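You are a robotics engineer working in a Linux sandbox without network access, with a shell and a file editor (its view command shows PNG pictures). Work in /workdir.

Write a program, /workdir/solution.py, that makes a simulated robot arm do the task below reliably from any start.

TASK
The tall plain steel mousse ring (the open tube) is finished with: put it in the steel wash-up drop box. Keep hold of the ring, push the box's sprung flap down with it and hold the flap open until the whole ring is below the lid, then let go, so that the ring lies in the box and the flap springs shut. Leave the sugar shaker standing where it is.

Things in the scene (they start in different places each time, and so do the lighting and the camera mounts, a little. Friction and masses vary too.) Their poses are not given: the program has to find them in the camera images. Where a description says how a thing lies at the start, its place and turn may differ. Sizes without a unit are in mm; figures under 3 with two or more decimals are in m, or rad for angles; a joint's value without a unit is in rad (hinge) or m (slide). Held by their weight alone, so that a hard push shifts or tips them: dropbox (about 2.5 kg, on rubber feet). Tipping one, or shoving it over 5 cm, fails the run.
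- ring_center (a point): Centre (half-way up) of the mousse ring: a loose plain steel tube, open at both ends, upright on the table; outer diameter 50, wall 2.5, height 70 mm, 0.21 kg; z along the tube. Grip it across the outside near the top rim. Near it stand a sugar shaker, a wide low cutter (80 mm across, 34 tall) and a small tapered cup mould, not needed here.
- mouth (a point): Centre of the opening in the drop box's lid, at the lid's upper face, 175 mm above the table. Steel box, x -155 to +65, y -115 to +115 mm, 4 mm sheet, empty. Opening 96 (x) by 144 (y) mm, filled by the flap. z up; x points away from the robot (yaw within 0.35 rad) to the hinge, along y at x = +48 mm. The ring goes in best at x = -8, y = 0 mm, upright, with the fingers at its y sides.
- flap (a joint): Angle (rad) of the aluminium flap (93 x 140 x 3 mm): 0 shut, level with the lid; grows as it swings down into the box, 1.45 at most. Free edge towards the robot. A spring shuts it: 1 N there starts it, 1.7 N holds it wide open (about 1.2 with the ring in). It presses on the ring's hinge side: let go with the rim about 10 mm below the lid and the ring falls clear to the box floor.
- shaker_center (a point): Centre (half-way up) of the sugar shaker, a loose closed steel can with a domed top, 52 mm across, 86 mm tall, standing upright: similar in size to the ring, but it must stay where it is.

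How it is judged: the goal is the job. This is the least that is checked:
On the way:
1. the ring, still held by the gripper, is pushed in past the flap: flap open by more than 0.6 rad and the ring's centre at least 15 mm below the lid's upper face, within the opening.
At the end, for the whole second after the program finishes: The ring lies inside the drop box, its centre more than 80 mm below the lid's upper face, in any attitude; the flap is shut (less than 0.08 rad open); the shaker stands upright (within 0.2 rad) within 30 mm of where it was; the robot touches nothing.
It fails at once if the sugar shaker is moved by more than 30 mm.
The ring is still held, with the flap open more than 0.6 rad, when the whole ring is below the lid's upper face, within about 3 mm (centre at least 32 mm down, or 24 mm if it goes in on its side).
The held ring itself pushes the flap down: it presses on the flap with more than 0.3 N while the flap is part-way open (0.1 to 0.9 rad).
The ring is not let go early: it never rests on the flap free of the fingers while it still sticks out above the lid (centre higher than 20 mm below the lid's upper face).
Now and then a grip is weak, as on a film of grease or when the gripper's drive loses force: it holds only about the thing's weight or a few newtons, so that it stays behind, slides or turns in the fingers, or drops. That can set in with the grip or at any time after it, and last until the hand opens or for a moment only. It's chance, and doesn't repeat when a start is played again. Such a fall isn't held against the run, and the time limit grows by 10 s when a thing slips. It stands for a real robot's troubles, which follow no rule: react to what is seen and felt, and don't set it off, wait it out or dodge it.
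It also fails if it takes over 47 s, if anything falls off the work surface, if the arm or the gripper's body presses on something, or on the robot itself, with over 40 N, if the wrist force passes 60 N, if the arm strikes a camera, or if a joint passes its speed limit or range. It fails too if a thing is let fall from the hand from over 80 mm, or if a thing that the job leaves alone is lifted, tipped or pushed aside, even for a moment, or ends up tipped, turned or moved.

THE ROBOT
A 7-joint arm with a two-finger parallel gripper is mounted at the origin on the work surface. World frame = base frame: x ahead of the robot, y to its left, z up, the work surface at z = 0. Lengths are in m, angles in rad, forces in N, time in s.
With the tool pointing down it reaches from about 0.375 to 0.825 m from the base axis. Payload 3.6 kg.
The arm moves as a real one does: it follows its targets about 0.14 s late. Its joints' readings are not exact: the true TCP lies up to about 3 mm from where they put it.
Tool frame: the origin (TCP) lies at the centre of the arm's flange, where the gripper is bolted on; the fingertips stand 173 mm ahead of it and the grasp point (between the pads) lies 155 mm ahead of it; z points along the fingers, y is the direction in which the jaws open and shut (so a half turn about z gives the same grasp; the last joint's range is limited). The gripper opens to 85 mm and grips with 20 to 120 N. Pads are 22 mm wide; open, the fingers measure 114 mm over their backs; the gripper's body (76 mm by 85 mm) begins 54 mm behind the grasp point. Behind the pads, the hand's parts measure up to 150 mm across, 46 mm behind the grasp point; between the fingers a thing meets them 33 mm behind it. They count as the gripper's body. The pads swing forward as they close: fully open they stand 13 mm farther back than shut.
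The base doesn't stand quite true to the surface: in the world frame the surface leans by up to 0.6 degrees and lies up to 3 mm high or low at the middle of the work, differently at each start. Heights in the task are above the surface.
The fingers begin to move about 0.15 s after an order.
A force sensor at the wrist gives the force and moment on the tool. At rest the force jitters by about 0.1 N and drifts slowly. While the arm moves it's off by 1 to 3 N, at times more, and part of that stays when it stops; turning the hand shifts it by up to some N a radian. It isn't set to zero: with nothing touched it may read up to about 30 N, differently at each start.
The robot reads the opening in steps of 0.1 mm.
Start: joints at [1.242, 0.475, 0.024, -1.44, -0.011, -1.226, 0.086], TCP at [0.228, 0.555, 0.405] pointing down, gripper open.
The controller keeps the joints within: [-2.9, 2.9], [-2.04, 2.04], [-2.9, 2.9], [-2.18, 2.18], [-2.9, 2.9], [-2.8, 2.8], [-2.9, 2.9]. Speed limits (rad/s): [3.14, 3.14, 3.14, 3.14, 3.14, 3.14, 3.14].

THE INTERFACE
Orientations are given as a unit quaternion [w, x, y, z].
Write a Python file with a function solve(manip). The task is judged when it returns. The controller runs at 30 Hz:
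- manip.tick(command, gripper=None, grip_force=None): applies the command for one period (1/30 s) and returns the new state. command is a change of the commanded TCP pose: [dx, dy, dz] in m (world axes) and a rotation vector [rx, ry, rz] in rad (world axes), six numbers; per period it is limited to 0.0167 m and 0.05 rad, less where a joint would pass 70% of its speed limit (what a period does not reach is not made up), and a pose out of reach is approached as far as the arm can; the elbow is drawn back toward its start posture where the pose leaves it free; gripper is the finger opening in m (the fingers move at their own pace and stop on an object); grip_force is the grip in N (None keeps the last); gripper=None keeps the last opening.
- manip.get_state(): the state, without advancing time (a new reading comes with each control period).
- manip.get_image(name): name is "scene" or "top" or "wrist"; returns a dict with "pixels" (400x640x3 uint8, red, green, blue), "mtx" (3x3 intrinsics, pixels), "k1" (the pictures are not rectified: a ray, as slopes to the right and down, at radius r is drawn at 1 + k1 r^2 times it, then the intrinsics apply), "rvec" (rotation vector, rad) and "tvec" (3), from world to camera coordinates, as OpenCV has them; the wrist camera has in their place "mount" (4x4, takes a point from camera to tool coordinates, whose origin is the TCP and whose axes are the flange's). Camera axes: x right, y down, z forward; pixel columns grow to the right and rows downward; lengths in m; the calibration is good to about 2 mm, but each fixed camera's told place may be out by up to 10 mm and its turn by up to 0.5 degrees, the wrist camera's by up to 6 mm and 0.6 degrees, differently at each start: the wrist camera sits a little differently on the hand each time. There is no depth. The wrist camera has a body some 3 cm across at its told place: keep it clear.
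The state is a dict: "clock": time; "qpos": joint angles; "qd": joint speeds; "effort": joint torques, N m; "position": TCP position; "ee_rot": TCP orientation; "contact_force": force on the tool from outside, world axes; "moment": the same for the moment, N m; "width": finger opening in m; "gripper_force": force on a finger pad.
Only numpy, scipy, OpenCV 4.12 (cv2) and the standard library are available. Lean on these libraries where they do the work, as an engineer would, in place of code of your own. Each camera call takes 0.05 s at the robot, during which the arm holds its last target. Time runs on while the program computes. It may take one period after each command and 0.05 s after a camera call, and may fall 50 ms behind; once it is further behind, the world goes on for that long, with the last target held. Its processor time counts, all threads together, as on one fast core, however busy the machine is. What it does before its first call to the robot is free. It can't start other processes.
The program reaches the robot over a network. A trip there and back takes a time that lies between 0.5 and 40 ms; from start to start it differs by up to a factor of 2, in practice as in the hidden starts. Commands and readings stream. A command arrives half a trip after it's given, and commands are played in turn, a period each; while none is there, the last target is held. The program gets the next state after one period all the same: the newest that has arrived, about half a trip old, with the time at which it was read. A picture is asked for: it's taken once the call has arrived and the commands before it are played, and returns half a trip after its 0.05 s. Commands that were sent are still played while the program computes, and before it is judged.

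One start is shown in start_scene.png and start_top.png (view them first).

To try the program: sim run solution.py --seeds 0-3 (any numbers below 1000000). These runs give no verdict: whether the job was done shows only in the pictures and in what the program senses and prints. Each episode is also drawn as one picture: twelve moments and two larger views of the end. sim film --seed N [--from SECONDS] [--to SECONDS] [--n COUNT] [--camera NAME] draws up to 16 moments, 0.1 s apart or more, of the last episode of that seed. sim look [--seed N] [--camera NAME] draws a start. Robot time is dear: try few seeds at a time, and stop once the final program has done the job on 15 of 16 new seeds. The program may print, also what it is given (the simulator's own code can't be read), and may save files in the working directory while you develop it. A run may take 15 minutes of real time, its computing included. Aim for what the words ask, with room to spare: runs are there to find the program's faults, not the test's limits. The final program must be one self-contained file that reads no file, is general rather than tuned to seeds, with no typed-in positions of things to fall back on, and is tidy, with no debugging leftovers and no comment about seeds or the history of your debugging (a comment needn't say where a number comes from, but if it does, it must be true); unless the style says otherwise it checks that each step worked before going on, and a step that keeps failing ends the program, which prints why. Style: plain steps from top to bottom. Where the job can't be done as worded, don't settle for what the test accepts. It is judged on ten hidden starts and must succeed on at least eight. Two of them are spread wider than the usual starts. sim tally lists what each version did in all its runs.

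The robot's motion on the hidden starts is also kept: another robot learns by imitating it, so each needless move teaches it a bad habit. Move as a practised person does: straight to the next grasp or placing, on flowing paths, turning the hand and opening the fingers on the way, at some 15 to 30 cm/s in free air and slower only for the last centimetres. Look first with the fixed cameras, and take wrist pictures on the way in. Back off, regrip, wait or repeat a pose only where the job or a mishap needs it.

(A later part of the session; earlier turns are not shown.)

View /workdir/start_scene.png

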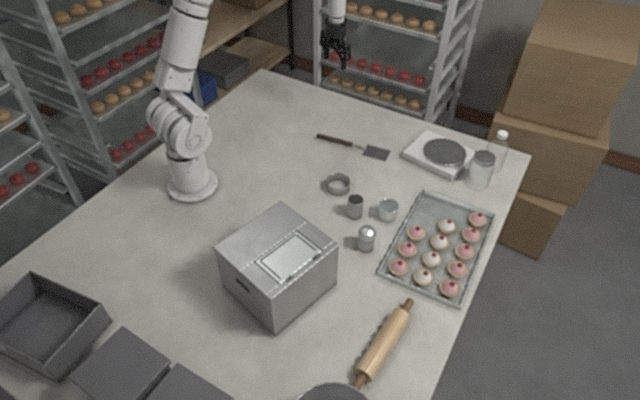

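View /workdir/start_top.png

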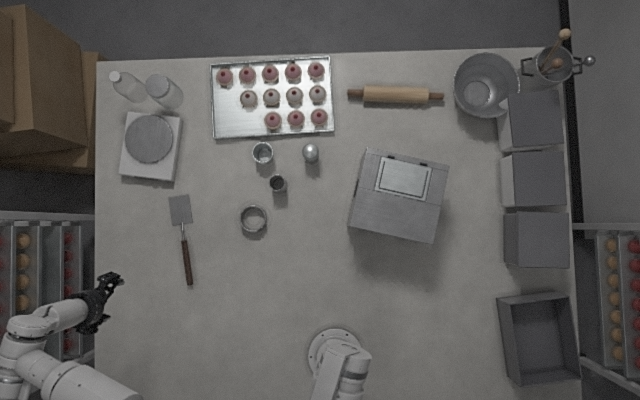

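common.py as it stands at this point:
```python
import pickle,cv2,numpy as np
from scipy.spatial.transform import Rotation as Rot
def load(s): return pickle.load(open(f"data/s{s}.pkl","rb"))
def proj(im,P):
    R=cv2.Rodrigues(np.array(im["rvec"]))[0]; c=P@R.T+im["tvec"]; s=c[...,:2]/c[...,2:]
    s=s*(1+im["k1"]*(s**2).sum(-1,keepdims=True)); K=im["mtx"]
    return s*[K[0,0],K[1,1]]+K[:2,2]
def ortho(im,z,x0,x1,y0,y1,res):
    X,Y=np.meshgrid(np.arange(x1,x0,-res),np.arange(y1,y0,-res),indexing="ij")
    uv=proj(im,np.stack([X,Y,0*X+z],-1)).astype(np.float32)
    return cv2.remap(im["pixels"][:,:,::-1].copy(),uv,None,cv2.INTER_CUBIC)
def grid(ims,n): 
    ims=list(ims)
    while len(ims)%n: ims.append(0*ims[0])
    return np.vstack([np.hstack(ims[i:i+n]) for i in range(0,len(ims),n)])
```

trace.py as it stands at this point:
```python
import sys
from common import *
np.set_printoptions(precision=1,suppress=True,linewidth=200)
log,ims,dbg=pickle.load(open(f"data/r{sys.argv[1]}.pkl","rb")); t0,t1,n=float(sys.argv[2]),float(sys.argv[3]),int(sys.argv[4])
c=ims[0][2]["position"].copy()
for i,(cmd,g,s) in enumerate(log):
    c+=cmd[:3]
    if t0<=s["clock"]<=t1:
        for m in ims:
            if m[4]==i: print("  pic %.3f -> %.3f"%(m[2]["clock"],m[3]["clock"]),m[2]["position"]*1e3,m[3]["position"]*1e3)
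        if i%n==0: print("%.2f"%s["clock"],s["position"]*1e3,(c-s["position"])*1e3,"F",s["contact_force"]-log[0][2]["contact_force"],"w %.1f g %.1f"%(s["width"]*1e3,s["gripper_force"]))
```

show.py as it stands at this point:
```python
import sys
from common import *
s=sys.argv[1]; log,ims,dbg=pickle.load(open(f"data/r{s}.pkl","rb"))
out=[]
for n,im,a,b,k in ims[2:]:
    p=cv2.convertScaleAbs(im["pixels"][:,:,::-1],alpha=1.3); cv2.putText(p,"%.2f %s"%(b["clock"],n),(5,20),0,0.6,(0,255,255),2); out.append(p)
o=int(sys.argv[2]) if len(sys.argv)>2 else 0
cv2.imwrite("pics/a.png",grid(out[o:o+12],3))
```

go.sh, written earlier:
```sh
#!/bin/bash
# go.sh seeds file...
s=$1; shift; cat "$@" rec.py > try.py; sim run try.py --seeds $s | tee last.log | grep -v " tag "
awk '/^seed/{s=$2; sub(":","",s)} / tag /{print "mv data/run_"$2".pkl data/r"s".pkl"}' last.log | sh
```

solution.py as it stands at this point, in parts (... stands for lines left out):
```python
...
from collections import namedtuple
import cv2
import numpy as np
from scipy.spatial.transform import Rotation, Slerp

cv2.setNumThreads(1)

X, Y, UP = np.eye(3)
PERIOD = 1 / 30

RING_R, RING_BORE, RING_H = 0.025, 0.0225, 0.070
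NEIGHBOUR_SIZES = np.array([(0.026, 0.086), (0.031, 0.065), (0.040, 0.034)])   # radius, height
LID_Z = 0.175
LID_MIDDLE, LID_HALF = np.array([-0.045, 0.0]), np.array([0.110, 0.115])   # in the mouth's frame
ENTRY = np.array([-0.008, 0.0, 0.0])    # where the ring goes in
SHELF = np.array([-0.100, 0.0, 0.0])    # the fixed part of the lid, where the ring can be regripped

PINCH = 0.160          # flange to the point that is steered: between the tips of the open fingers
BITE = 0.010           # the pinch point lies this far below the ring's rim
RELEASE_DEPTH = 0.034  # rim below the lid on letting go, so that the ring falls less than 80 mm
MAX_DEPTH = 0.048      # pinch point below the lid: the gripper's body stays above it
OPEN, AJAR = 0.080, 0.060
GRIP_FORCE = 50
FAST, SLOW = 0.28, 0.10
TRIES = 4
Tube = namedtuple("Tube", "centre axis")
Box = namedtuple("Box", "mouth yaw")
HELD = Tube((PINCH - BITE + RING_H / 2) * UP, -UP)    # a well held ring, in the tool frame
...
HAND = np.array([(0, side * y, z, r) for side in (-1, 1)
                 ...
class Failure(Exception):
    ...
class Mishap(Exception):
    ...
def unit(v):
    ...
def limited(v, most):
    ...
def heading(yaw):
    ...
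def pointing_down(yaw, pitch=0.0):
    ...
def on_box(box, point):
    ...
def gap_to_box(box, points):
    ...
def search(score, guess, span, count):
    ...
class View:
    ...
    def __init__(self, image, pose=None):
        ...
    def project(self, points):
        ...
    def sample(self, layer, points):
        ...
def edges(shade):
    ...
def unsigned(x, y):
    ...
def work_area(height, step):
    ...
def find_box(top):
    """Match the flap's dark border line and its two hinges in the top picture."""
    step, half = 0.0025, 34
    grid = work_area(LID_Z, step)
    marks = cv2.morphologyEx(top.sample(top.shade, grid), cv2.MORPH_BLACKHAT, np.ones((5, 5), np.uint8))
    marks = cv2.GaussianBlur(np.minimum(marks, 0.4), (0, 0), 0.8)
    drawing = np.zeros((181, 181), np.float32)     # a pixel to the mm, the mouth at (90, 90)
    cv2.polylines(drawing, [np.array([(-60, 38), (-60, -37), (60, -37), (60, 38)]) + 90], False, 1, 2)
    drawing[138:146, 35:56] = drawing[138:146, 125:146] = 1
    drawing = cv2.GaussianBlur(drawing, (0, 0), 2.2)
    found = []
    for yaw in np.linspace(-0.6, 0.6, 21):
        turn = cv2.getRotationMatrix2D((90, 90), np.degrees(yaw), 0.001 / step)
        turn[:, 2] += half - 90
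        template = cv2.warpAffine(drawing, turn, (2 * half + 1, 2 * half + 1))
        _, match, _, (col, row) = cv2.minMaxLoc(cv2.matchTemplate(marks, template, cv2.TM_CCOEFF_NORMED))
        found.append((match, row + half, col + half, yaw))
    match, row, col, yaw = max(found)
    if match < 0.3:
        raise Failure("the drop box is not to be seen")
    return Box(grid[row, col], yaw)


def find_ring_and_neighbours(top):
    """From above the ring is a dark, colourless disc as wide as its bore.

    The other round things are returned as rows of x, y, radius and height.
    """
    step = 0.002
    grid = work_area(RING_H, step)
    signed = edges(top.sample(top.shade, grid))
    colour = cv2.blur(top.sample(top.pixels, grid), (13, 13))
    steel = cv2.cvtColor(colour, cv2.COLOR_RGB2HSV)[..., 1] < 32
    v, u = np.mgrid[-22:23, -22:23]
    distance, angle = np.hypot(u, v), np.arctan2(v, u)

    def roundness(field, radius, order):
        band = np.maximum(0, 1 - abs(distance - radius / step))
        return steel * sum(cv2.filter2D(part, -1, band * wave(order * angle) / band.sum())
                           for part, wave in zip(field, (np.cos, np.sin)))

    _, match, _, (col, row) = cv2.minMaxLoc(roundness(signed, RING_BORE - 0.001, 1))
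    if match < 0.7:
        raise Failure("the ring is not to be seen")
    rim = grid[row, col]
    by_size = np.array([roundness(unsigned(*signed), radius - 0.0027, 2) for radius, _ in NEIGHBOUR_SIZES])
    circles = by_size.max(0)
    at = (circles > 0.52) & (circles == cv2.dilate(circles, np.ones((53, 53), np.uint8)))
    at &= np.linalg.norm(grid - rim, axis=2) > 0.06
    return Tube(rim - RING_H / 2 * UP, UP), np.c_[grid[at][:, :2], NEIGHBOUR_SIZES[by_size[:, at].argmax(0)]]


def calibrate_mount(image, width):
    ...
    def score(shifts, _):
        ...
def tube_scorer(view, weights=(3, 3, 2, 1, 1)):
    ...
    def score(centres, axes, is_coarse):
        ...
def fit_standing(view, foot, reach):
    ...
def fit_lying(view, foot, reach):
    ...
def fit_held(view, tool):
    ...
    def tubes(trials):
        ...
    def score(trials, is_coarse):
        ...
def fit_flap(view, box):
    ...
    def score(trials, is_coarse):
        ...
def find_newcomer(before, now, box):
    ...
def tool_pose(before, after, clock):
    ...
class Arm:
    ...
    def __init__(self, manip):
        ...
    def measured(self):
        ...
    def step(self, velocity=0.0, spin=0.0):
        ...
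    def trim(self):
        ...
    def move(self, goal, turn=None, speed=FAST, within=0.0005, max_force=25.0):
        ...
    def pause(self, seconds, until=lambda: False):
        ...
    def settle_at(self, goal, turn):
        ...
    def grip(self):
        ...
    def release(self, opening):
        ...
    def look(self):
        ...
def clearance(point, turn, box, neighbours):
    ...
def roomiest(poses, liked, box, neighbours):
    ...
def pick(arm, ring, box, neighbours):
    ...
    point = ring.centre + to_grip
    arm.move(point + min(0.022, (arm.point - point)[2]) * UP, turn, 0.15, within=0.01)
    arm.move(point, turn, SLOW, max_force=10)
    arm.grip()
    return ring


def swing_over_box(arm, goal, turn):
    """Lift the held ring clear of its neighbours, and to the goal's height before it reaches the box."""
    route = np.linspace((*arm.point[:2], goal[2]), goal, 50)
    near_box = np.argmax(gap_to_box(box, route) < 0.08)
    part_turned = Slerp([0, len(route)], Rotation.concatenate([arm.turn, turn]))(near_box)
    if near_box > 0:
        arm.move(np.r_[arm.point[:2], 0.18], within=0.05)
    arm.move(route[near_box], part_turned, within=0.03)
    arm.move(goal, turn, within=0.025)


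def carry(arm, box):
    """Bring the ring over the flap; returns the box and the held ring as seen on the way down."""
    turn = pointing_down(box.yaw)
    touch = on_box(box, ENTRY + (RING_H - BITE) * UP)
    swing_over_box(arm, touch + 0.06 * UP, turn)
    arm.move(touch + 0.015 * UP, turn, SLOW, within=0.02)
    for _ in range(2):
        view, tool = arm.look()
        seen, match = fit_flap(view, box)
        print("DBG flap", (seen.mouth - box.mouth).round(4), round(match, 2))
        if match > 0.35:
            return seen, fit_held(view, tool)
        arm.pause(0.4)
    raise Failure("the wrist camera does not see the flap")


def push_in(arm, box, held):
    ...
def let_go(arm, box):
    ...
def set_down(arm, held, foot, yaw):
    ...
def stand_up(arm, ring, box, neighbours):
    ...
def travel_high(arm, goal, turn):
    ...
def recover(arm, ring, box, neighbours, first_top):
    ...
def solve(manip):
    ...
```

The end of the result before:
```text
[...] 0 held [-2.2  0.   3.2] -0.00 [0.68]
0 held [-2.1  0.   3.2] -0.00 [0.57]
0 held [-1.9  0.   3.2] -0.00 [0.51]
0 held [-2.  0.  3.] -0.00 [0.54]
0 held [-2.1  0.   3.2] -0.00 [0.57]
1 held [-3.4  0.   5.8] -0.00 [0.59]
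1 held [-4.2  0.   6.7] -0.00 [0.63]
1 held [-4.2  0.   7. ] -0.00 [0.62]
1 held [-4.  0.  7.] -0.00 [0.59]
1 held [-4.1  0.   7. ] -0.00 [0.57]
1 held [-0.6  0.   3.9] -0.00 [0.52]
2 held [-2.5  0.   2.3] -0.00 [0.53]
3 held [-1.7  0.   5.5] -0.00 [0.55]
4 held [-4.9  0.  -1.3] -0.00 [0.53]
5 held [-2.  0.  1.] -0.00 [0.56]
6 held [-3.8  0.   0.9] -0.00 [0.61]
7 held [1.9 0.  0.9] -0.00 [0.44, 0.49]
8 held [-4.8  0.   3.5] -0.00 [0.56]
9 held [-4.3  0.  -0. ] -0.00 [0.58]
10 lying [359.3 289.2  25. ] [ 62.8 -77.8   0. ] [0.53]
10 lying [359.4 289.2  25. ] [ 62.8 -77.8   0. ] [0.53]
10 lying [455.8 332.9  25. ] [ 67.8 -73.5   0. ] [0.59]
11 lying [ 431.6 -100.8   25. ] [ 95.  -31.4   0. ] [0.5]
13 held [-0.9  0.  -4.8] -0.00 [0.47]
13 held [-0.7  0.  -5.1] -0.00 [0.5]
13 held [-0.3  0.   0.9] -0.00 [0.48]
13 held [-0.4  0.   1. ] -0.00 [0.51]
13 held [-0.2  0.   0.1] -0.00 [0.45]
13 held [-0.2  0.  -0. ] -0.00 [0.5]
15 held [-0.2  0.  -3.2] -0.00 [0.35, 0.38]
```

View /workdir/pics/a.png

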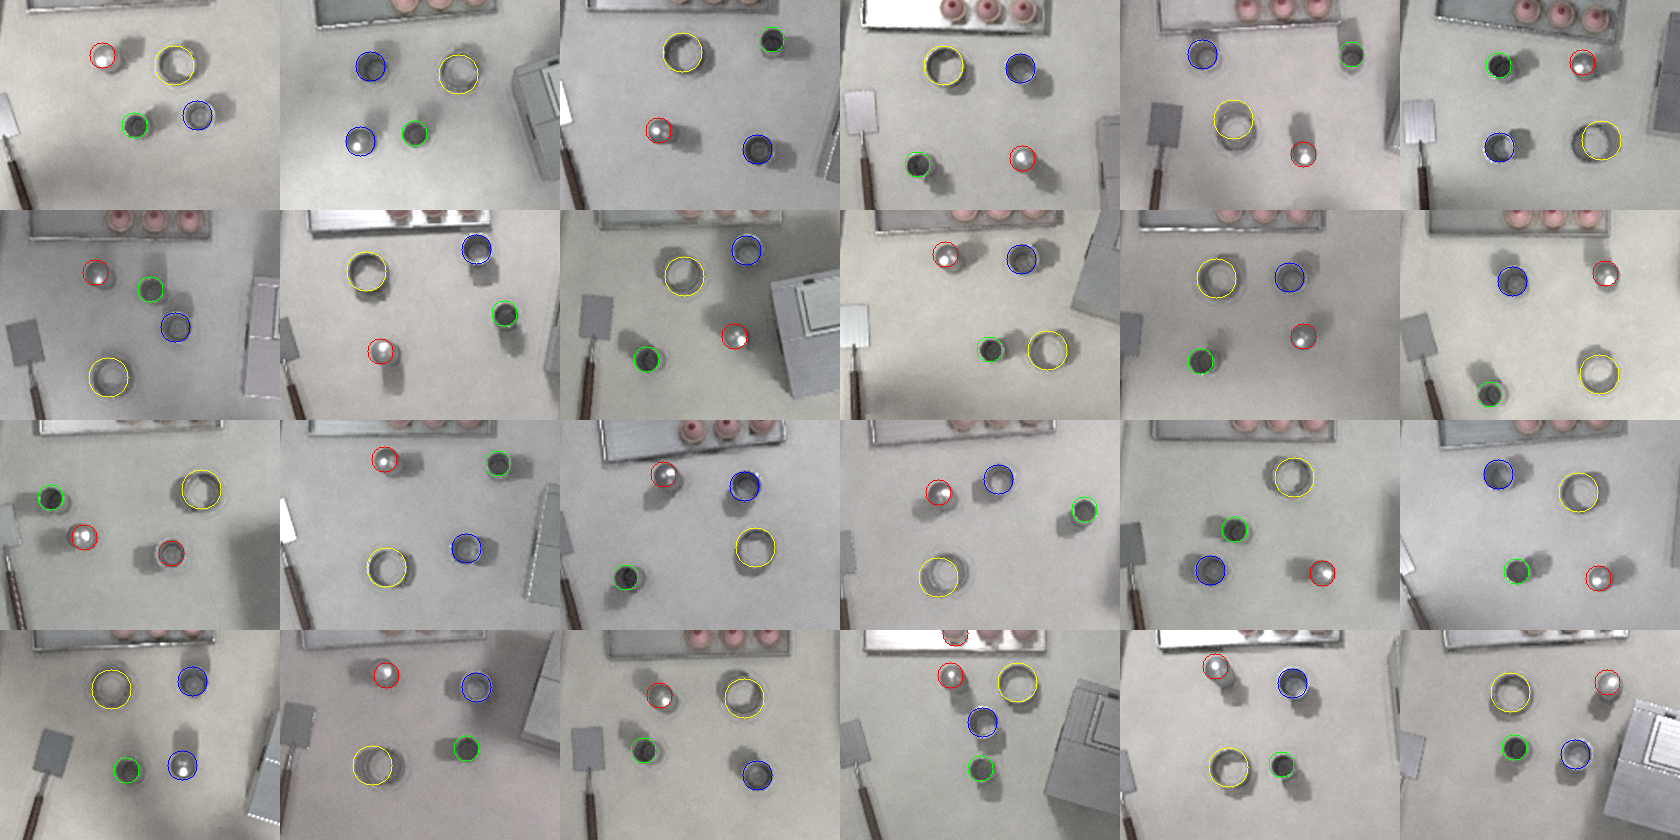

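```bash
cd /workdir; python3 - <<'E'
s=open("solution.py").read()
def rep(a,b):
    global s
    assert a in s,a; s=s.replace(a,b)
rep("swing_over_box(arm, ","swing_over_box(arm, box, ")
rep("NEIGHBOUR_SIZES = np.array([(0.026, 0.086), (0.031, 0.065), (0.040, 0.034)])   # radius, height",
"# Radius and height of shaker, cup and cutter; the cup can be taken for the shaker, so it counts as tall.\nNEIGHBOUR_SIZES = np.array([(0.026, 0.086), (0.031, 0.086), (0.040, 0.034)])")
rep('''    colour = cv2.blur(top.sample(top.pixels, grid), (13, 13))
    steel = cv2.cvtColor(colour, cv2.COLOR_RGB2HSV)[..., 1] < 32
''','''    colour = cv2.cvtColor(cv2.blur(top.sample(top.pixels, grid), (5, 5)), cv2.COLOR_RGB2HSV)[..., 1]
    steel = cv2.dilate(colour, np.ones((15, 15), np.uint8)) < 65
''')
open("solution.py","w").write(s)
E
cat > v8.py <<'E'
from common import *
src=open("solution.py").read().replace("    rim = grid[row, col]\n","""    rim = grid[row, col]
    M=roundness(signed, RING_BORE - 0.001, 1); M[row-20:row+20,col-20:col+20]=0
    print("%.2f next %.2f sat %d"%(match,M.max(),colour[row-7:row+8,col-7:col+8].max()),end=" | ")
""").replace("    if match < 0.3:\n        raise Failure(\"the drop","    print('box %.2f'%match)\n    if match < 0.3:\n        raise Failure(\"the drop")
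exec(src.replace("grid","grd"))
for s in range(24): t=View(load(s)["top"]); find_ring_and_neighbours(t); find_box(t)
E
python3 v8.py | paste - - -
./go.sh 10 solution.py hook.py hA.py;./go.sh 11 solution.py hook.py hB.py;./go.sh 13 solution.py hook.py hD.py;./go.sh 15 solution.py hook.py hE.py
```

```text
seed 10: stopped at 47.00 s: out of time (47.0 s, 0.37 s of it while the program computed)
  peaks (forces smoothed over 0.04 s; joint_speed as a share of its limit): {'wrist_N': 19.28, 'joint_speed': 0.7}
  printed:
    DBG stand [ 0.0002 -0.0028  0.0009] 0.62 clear 0.074
    HOOK at 3.67
    At 4.2 s: the ring slipped out of the fingers.
    DBG again [0.4055 0.2855 0.0262] 0.28 4.9917
    DBG lost [0.366 0.331 0.   ] (Tube(centre=array([0.3691875, 0.340375 , 0.0253125]), axis=array([0., 0., 1.])), 0.14956121146678925) (Tube(centre=array([0.3714375, 0.323875 , 0.025    ]), axis=array([ 0.5824777 , -0.81284668,  0.        ])), 0.4742184408629934) 9.4833
    DBG standup clear 0.17244101745290327
seed 10 drawn, picture: /workdir/pics/film_40_10.png
1 run
seed 11: ran (30.78 s, 0.37 s of it while the program computed)
  peaks (forces smoothed over 0.04 s; joint_speed as a share of its limit): {'wrist_N': 17.24, 'joint_speed': 0.38}
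  printed:
    DBG stand [ 0.0124  0.0008 -0.0094] 0.58 clear 0.113
    HOOK at 5.09
    At 5.7 s: the ring slipped out of the fingers.
    DBG again [0.3472 0.2253 0.035 ] 0.25 6.4167
    DBG lost [ 0.645 -0.029  0.   ] (Tube(centre=array([ 0.6864375, -0.0273125,  0.0253125]), axis=array([0., 0., 1.])), 0.2770819470286369) (Tube(centre=array([ 0.658125 , -0.0246875,  0.025    ]), axis=array([ 0.34458148, -0.93875641,  0.        ])), 0.43387579545378685) 14.55
    DBG standup clear 0.0373519678068384
    DBG flap [ 0.0099 -0.0026 -0.0028] 0.74
    DBG held [0.002  0.     0.0061] -0.0
    DBG shut 0.79
    The ring is in the box and the flap is shut.
seed 11 drawn, picture: /workdir/pics/film_41_11.png
1 run
seed 13: ran (21.11 s, 0.12 s of it while the program computed)
  peaks (forces smoothed over 0.04 s; joint_speed as a share of its limit): {'wrist_N': 20.26, 'joint_speed': 0.33}
  printed:
    DBG stand [-0.0094 -0.0086 -0.0044] 0.59 clear 0.041
    DBG flap [-0.006  -0.0073 -0.0006] 0.77
    DBG held [-0.0001  0.     -0.0045] -0.0
    HOOK at 7.52
    At 9.3 s: the hand or the ring ran into something.
    DBG again [ 0.3675 -0.1752  0.2072] 0.57 14.525
    DBG flap [-0.0062  0.0015 -0.0013] 0.75
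    DBG held [-0.0002  0.      0.0006] -0.0
    DBG shut 0.76
    The ring is in the box and the flap is shut.
seed 13 drawn, picture: /workdir/pics/film_42_13.png
1 run
seed 15: ran (11.28 s, 0.12 s of it while the program computed)
  peaks (forces smoothed over 0.04 s; joint_speed as a share of its limit): {'wrist_N': 10.54, 'joint_speed': 0.19}
  printed:
    DBG stand [-0.0032 -0.0045 -0.0091] 0.59 clear 0.067
    DBG flap [-0.0009 -0.0045 -0.0078] 0.71
    DBG held [ 0.0024  0.     -0.0058] -0.0
    HOOK at 7.04
    DBG shut 0.81
    The ring is in the box and the flap is shut.
seed 15 drawn, picture: /workdir/pics/film_43_15.png
1 run
Traceback (most recent call last):
  File "/workdir/v8.py", line 7, in <module>
    for s in range(24): t=View(load(s)["top"]); find_ring_and_neighbours(t); find_box(t)
                                                ~~~~~~~~~~~~~~~~~~~~~~~~^^^
  File "<string>", line 170, in find_ring_and_neighbours
  File "<string>", line 136, in work_area
AttributeError: module 'numpy' has no attribute 'meshgrd'. Did you mean: 'meshgrid'?
```

```bash
cd /workdir; sed -i 's/exec(src.replace("grid","grd"))/exec(src)/' v8.py; python3 v8.py | paste - - -; python3 trace.py 13 7.2 11 4; python3 show.py 13; sim film --seed 10 --from 10 --to 22 --n 12
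```

View /workdir/pics/film_40_10.png

View /workdir/pics/film_41_11.png

View /workdir/pics/a.png

```text
0.97 next 0.63 sat 11 | box 0.78	0.96 next 0.71 sat 4 | box 0.75	0.98 next 0.68 sat 7 | box 0.90
0.97 next 0.67 sat 15 | box 0.79	0.95 next 0.71 sat 15 | box 0.81	0.98 next 0.62 sat 11 | box 0.83
0.92 next 0.65 sat 8 | box 0.78	0.98 next 0.72 sat 10 | box 0.88	0.97 next 0.65 sat 8 | box 0.83
0.98 next 0.70 sat 17 | box 0.82	0.94 next 0.63 sat 10 | box 0.75	0.97 next 0.75 sat 12 | box 0.82
0.98 next 0.70 sat 13 | box 0.62	0.97 next 0.67 sat 7 | box 0.85	0.98 next 0.69 sat 15 | box 0.66
0.96 next 0.68 sat 8 | box 0.52	0.98 next 0.64 sat 11 | box 0.61	0.96 next 0.65 sat 8 | box 0.89
0.90 next 0.57 sat 16 | box 0.81	0.96 next 0.66 sat 15 | box 0.74	0.98 next 0.62 sat 12 | box 0.75
0.95 next 0.87 sat 12 | box 0.78	0.98 next 0.65 sat 11 | box 0.86	0.98 next 0.67 sat 10 | box 0.73
7.28 [ 489.7 -182.5  419.9] [ -8.2  -6.4 -17.2] F [ 1.3  1.7 -1.6] w 47.9 g 52.6
7.42 [ 487.1 -185.7  407.6] [ -6.8  -4.7 -17.6] F [ 0.9  1.2 -1.2] w 47.9 g 52.6
7.55 [ 484.3 -191.4  394.8] [ -4.1   0.7 -18.1] F [ 1.5  1.4 -0.8] w 47.9 g 52.6
7.68 [ 483.3 -193.9  382. ] [ -3.3   2.9 -18.6] F [0.7 2.2 3.2] w 47.9 g 53.2
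7.82 [ 483.6 -192.9  368.3] [ -3.7   1.8 -18.2] F [1.9 2.2 0.3] w 56.0 g 0.0
7.95 [ 483.8 -192.   354.8] [ -4.    0.9 -18.1] F [1.8 1.2 0.2] w 56.0 g 0.0
8.08 [ 484.  -191.4  341.5] [ -4.3   0.2 -18.1] F [1.  1.3 0.1] w 56.0 g 0.0
8.22 [ 484.3 -191.4  328.2] [ -4.7  -0.1 -18.2] F [1.4 1.2 0.4] w 54.5 g 0.0
8.35 [ 486.4 -190.3  316.2] [ -7.1  -1.4 -19.5] F [ 9.3 -0.5  8. ] w 47.4 g 54.3
8.48 [ 488.9 -190.1  305.2] [-8.6 -1.1 -5.9] F [17.8 -1.1 11.8] w 47.4 g 54.3
8.62 [ 489.2 -190.   302.6] [-7.5 -0.2  9.5] F [17.7 -2.2  9.3] w 47.4 g 54.0
8.75 [ 486.9 -188.2  306.7] [-5.5 -2.1  8.4] F [6.7 0.1 2.1] w 47.4 g 53.6
8.88 [ 486.1 -188.   311.2] [-4.2 -2.8  4.4] F [3.4 1.8 1.5] w 48.1 g 26.1
9.02 [ 485.6 -189.5  314.1] [-3.  -1.7  2.3] F [2.1 2.1 0.6] w 47.2 g 53.7
9.15 [ 485.4 -190.9  316.1] [-1.9 -0.4  1. ] F [-0.4  1.9  0.5] w 47.2 g 53.7
9.28 [ 486.2 -192.   317.6] [-1.9  0.9 -0.2] F [-1.   2.   0.4] w 47.2 g 53.7
9.42 [ 487.1 -192.7  318.8] [-2.2  1.8  8.7] F [-0.7  2.2 -0.1] w 47.2 g 53.7
9.55 [ 487.5 -193.7  327. ] [-2.4  3.  26.6] F [ 0.6  1.5 -1.2] w 47.2 g 53.7
9.68 [ 487.9 -194.5  349.6] [-2.7  4.1 40.7] F [ 1.3  1.8 -1.4] w 47.2 g 53.6
9.82 [ 488.8 -193.5  383.1] [-3.5  3.8 37.3] F [ 0.5  1.7 -0.9] w 47.2 g 53.6
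9.95 [ 489.2 -192.3  414.4] [-9.3  4.1 27.9] F [ 1.3  1.4 -0.8] w 47.2 g 53.6
10.08 [ 485.2 -190.2  438. ] [-24.4   5.   18.2] F [ 2.2  1.2 -0.8] w 47.2 g 53.6
10.22 [ 470.9 -186.7  455.8] [-39.2   5.8   2.6] F [ 3.4  1.8 -1.4] w 47.2 g 53.6
10.35 [ 444.8 -181.9  461.7] [-37.3   4.2  -6.7] F [ 0.9  1.  -0.2] w 47.2 g 53.6
  pic 10.350 -> 10.433 [ 444.8 -181.9  461.7] [ 427.8 -179.9  461.1]
10.57 [ 413.9 -178.3  459. ] [-12.2   0.9 -13.1] F [ 1.4  2.  -0.8] w 47.2 g 53.6
10.70 [ 407.7 -178.   452.1] [ 10.2  -2.5 -22.8] F [1.1 2.5 1.1] w 47.2 g 53.6
10.83 [ 417.1 -179.8  436.1] [ 25.7  -5.3 -27.6] F [ 0.3  2.1 -1.8] w 47.2 g 53.5
10.97 [ 440.2 -183.7  416.4] [ 26.5  -5.7 -33.3] F [ 1.8  1.8 -1.4] w 47.2 g 53.5
picture: /workdir/pics/part_0_10.png
```

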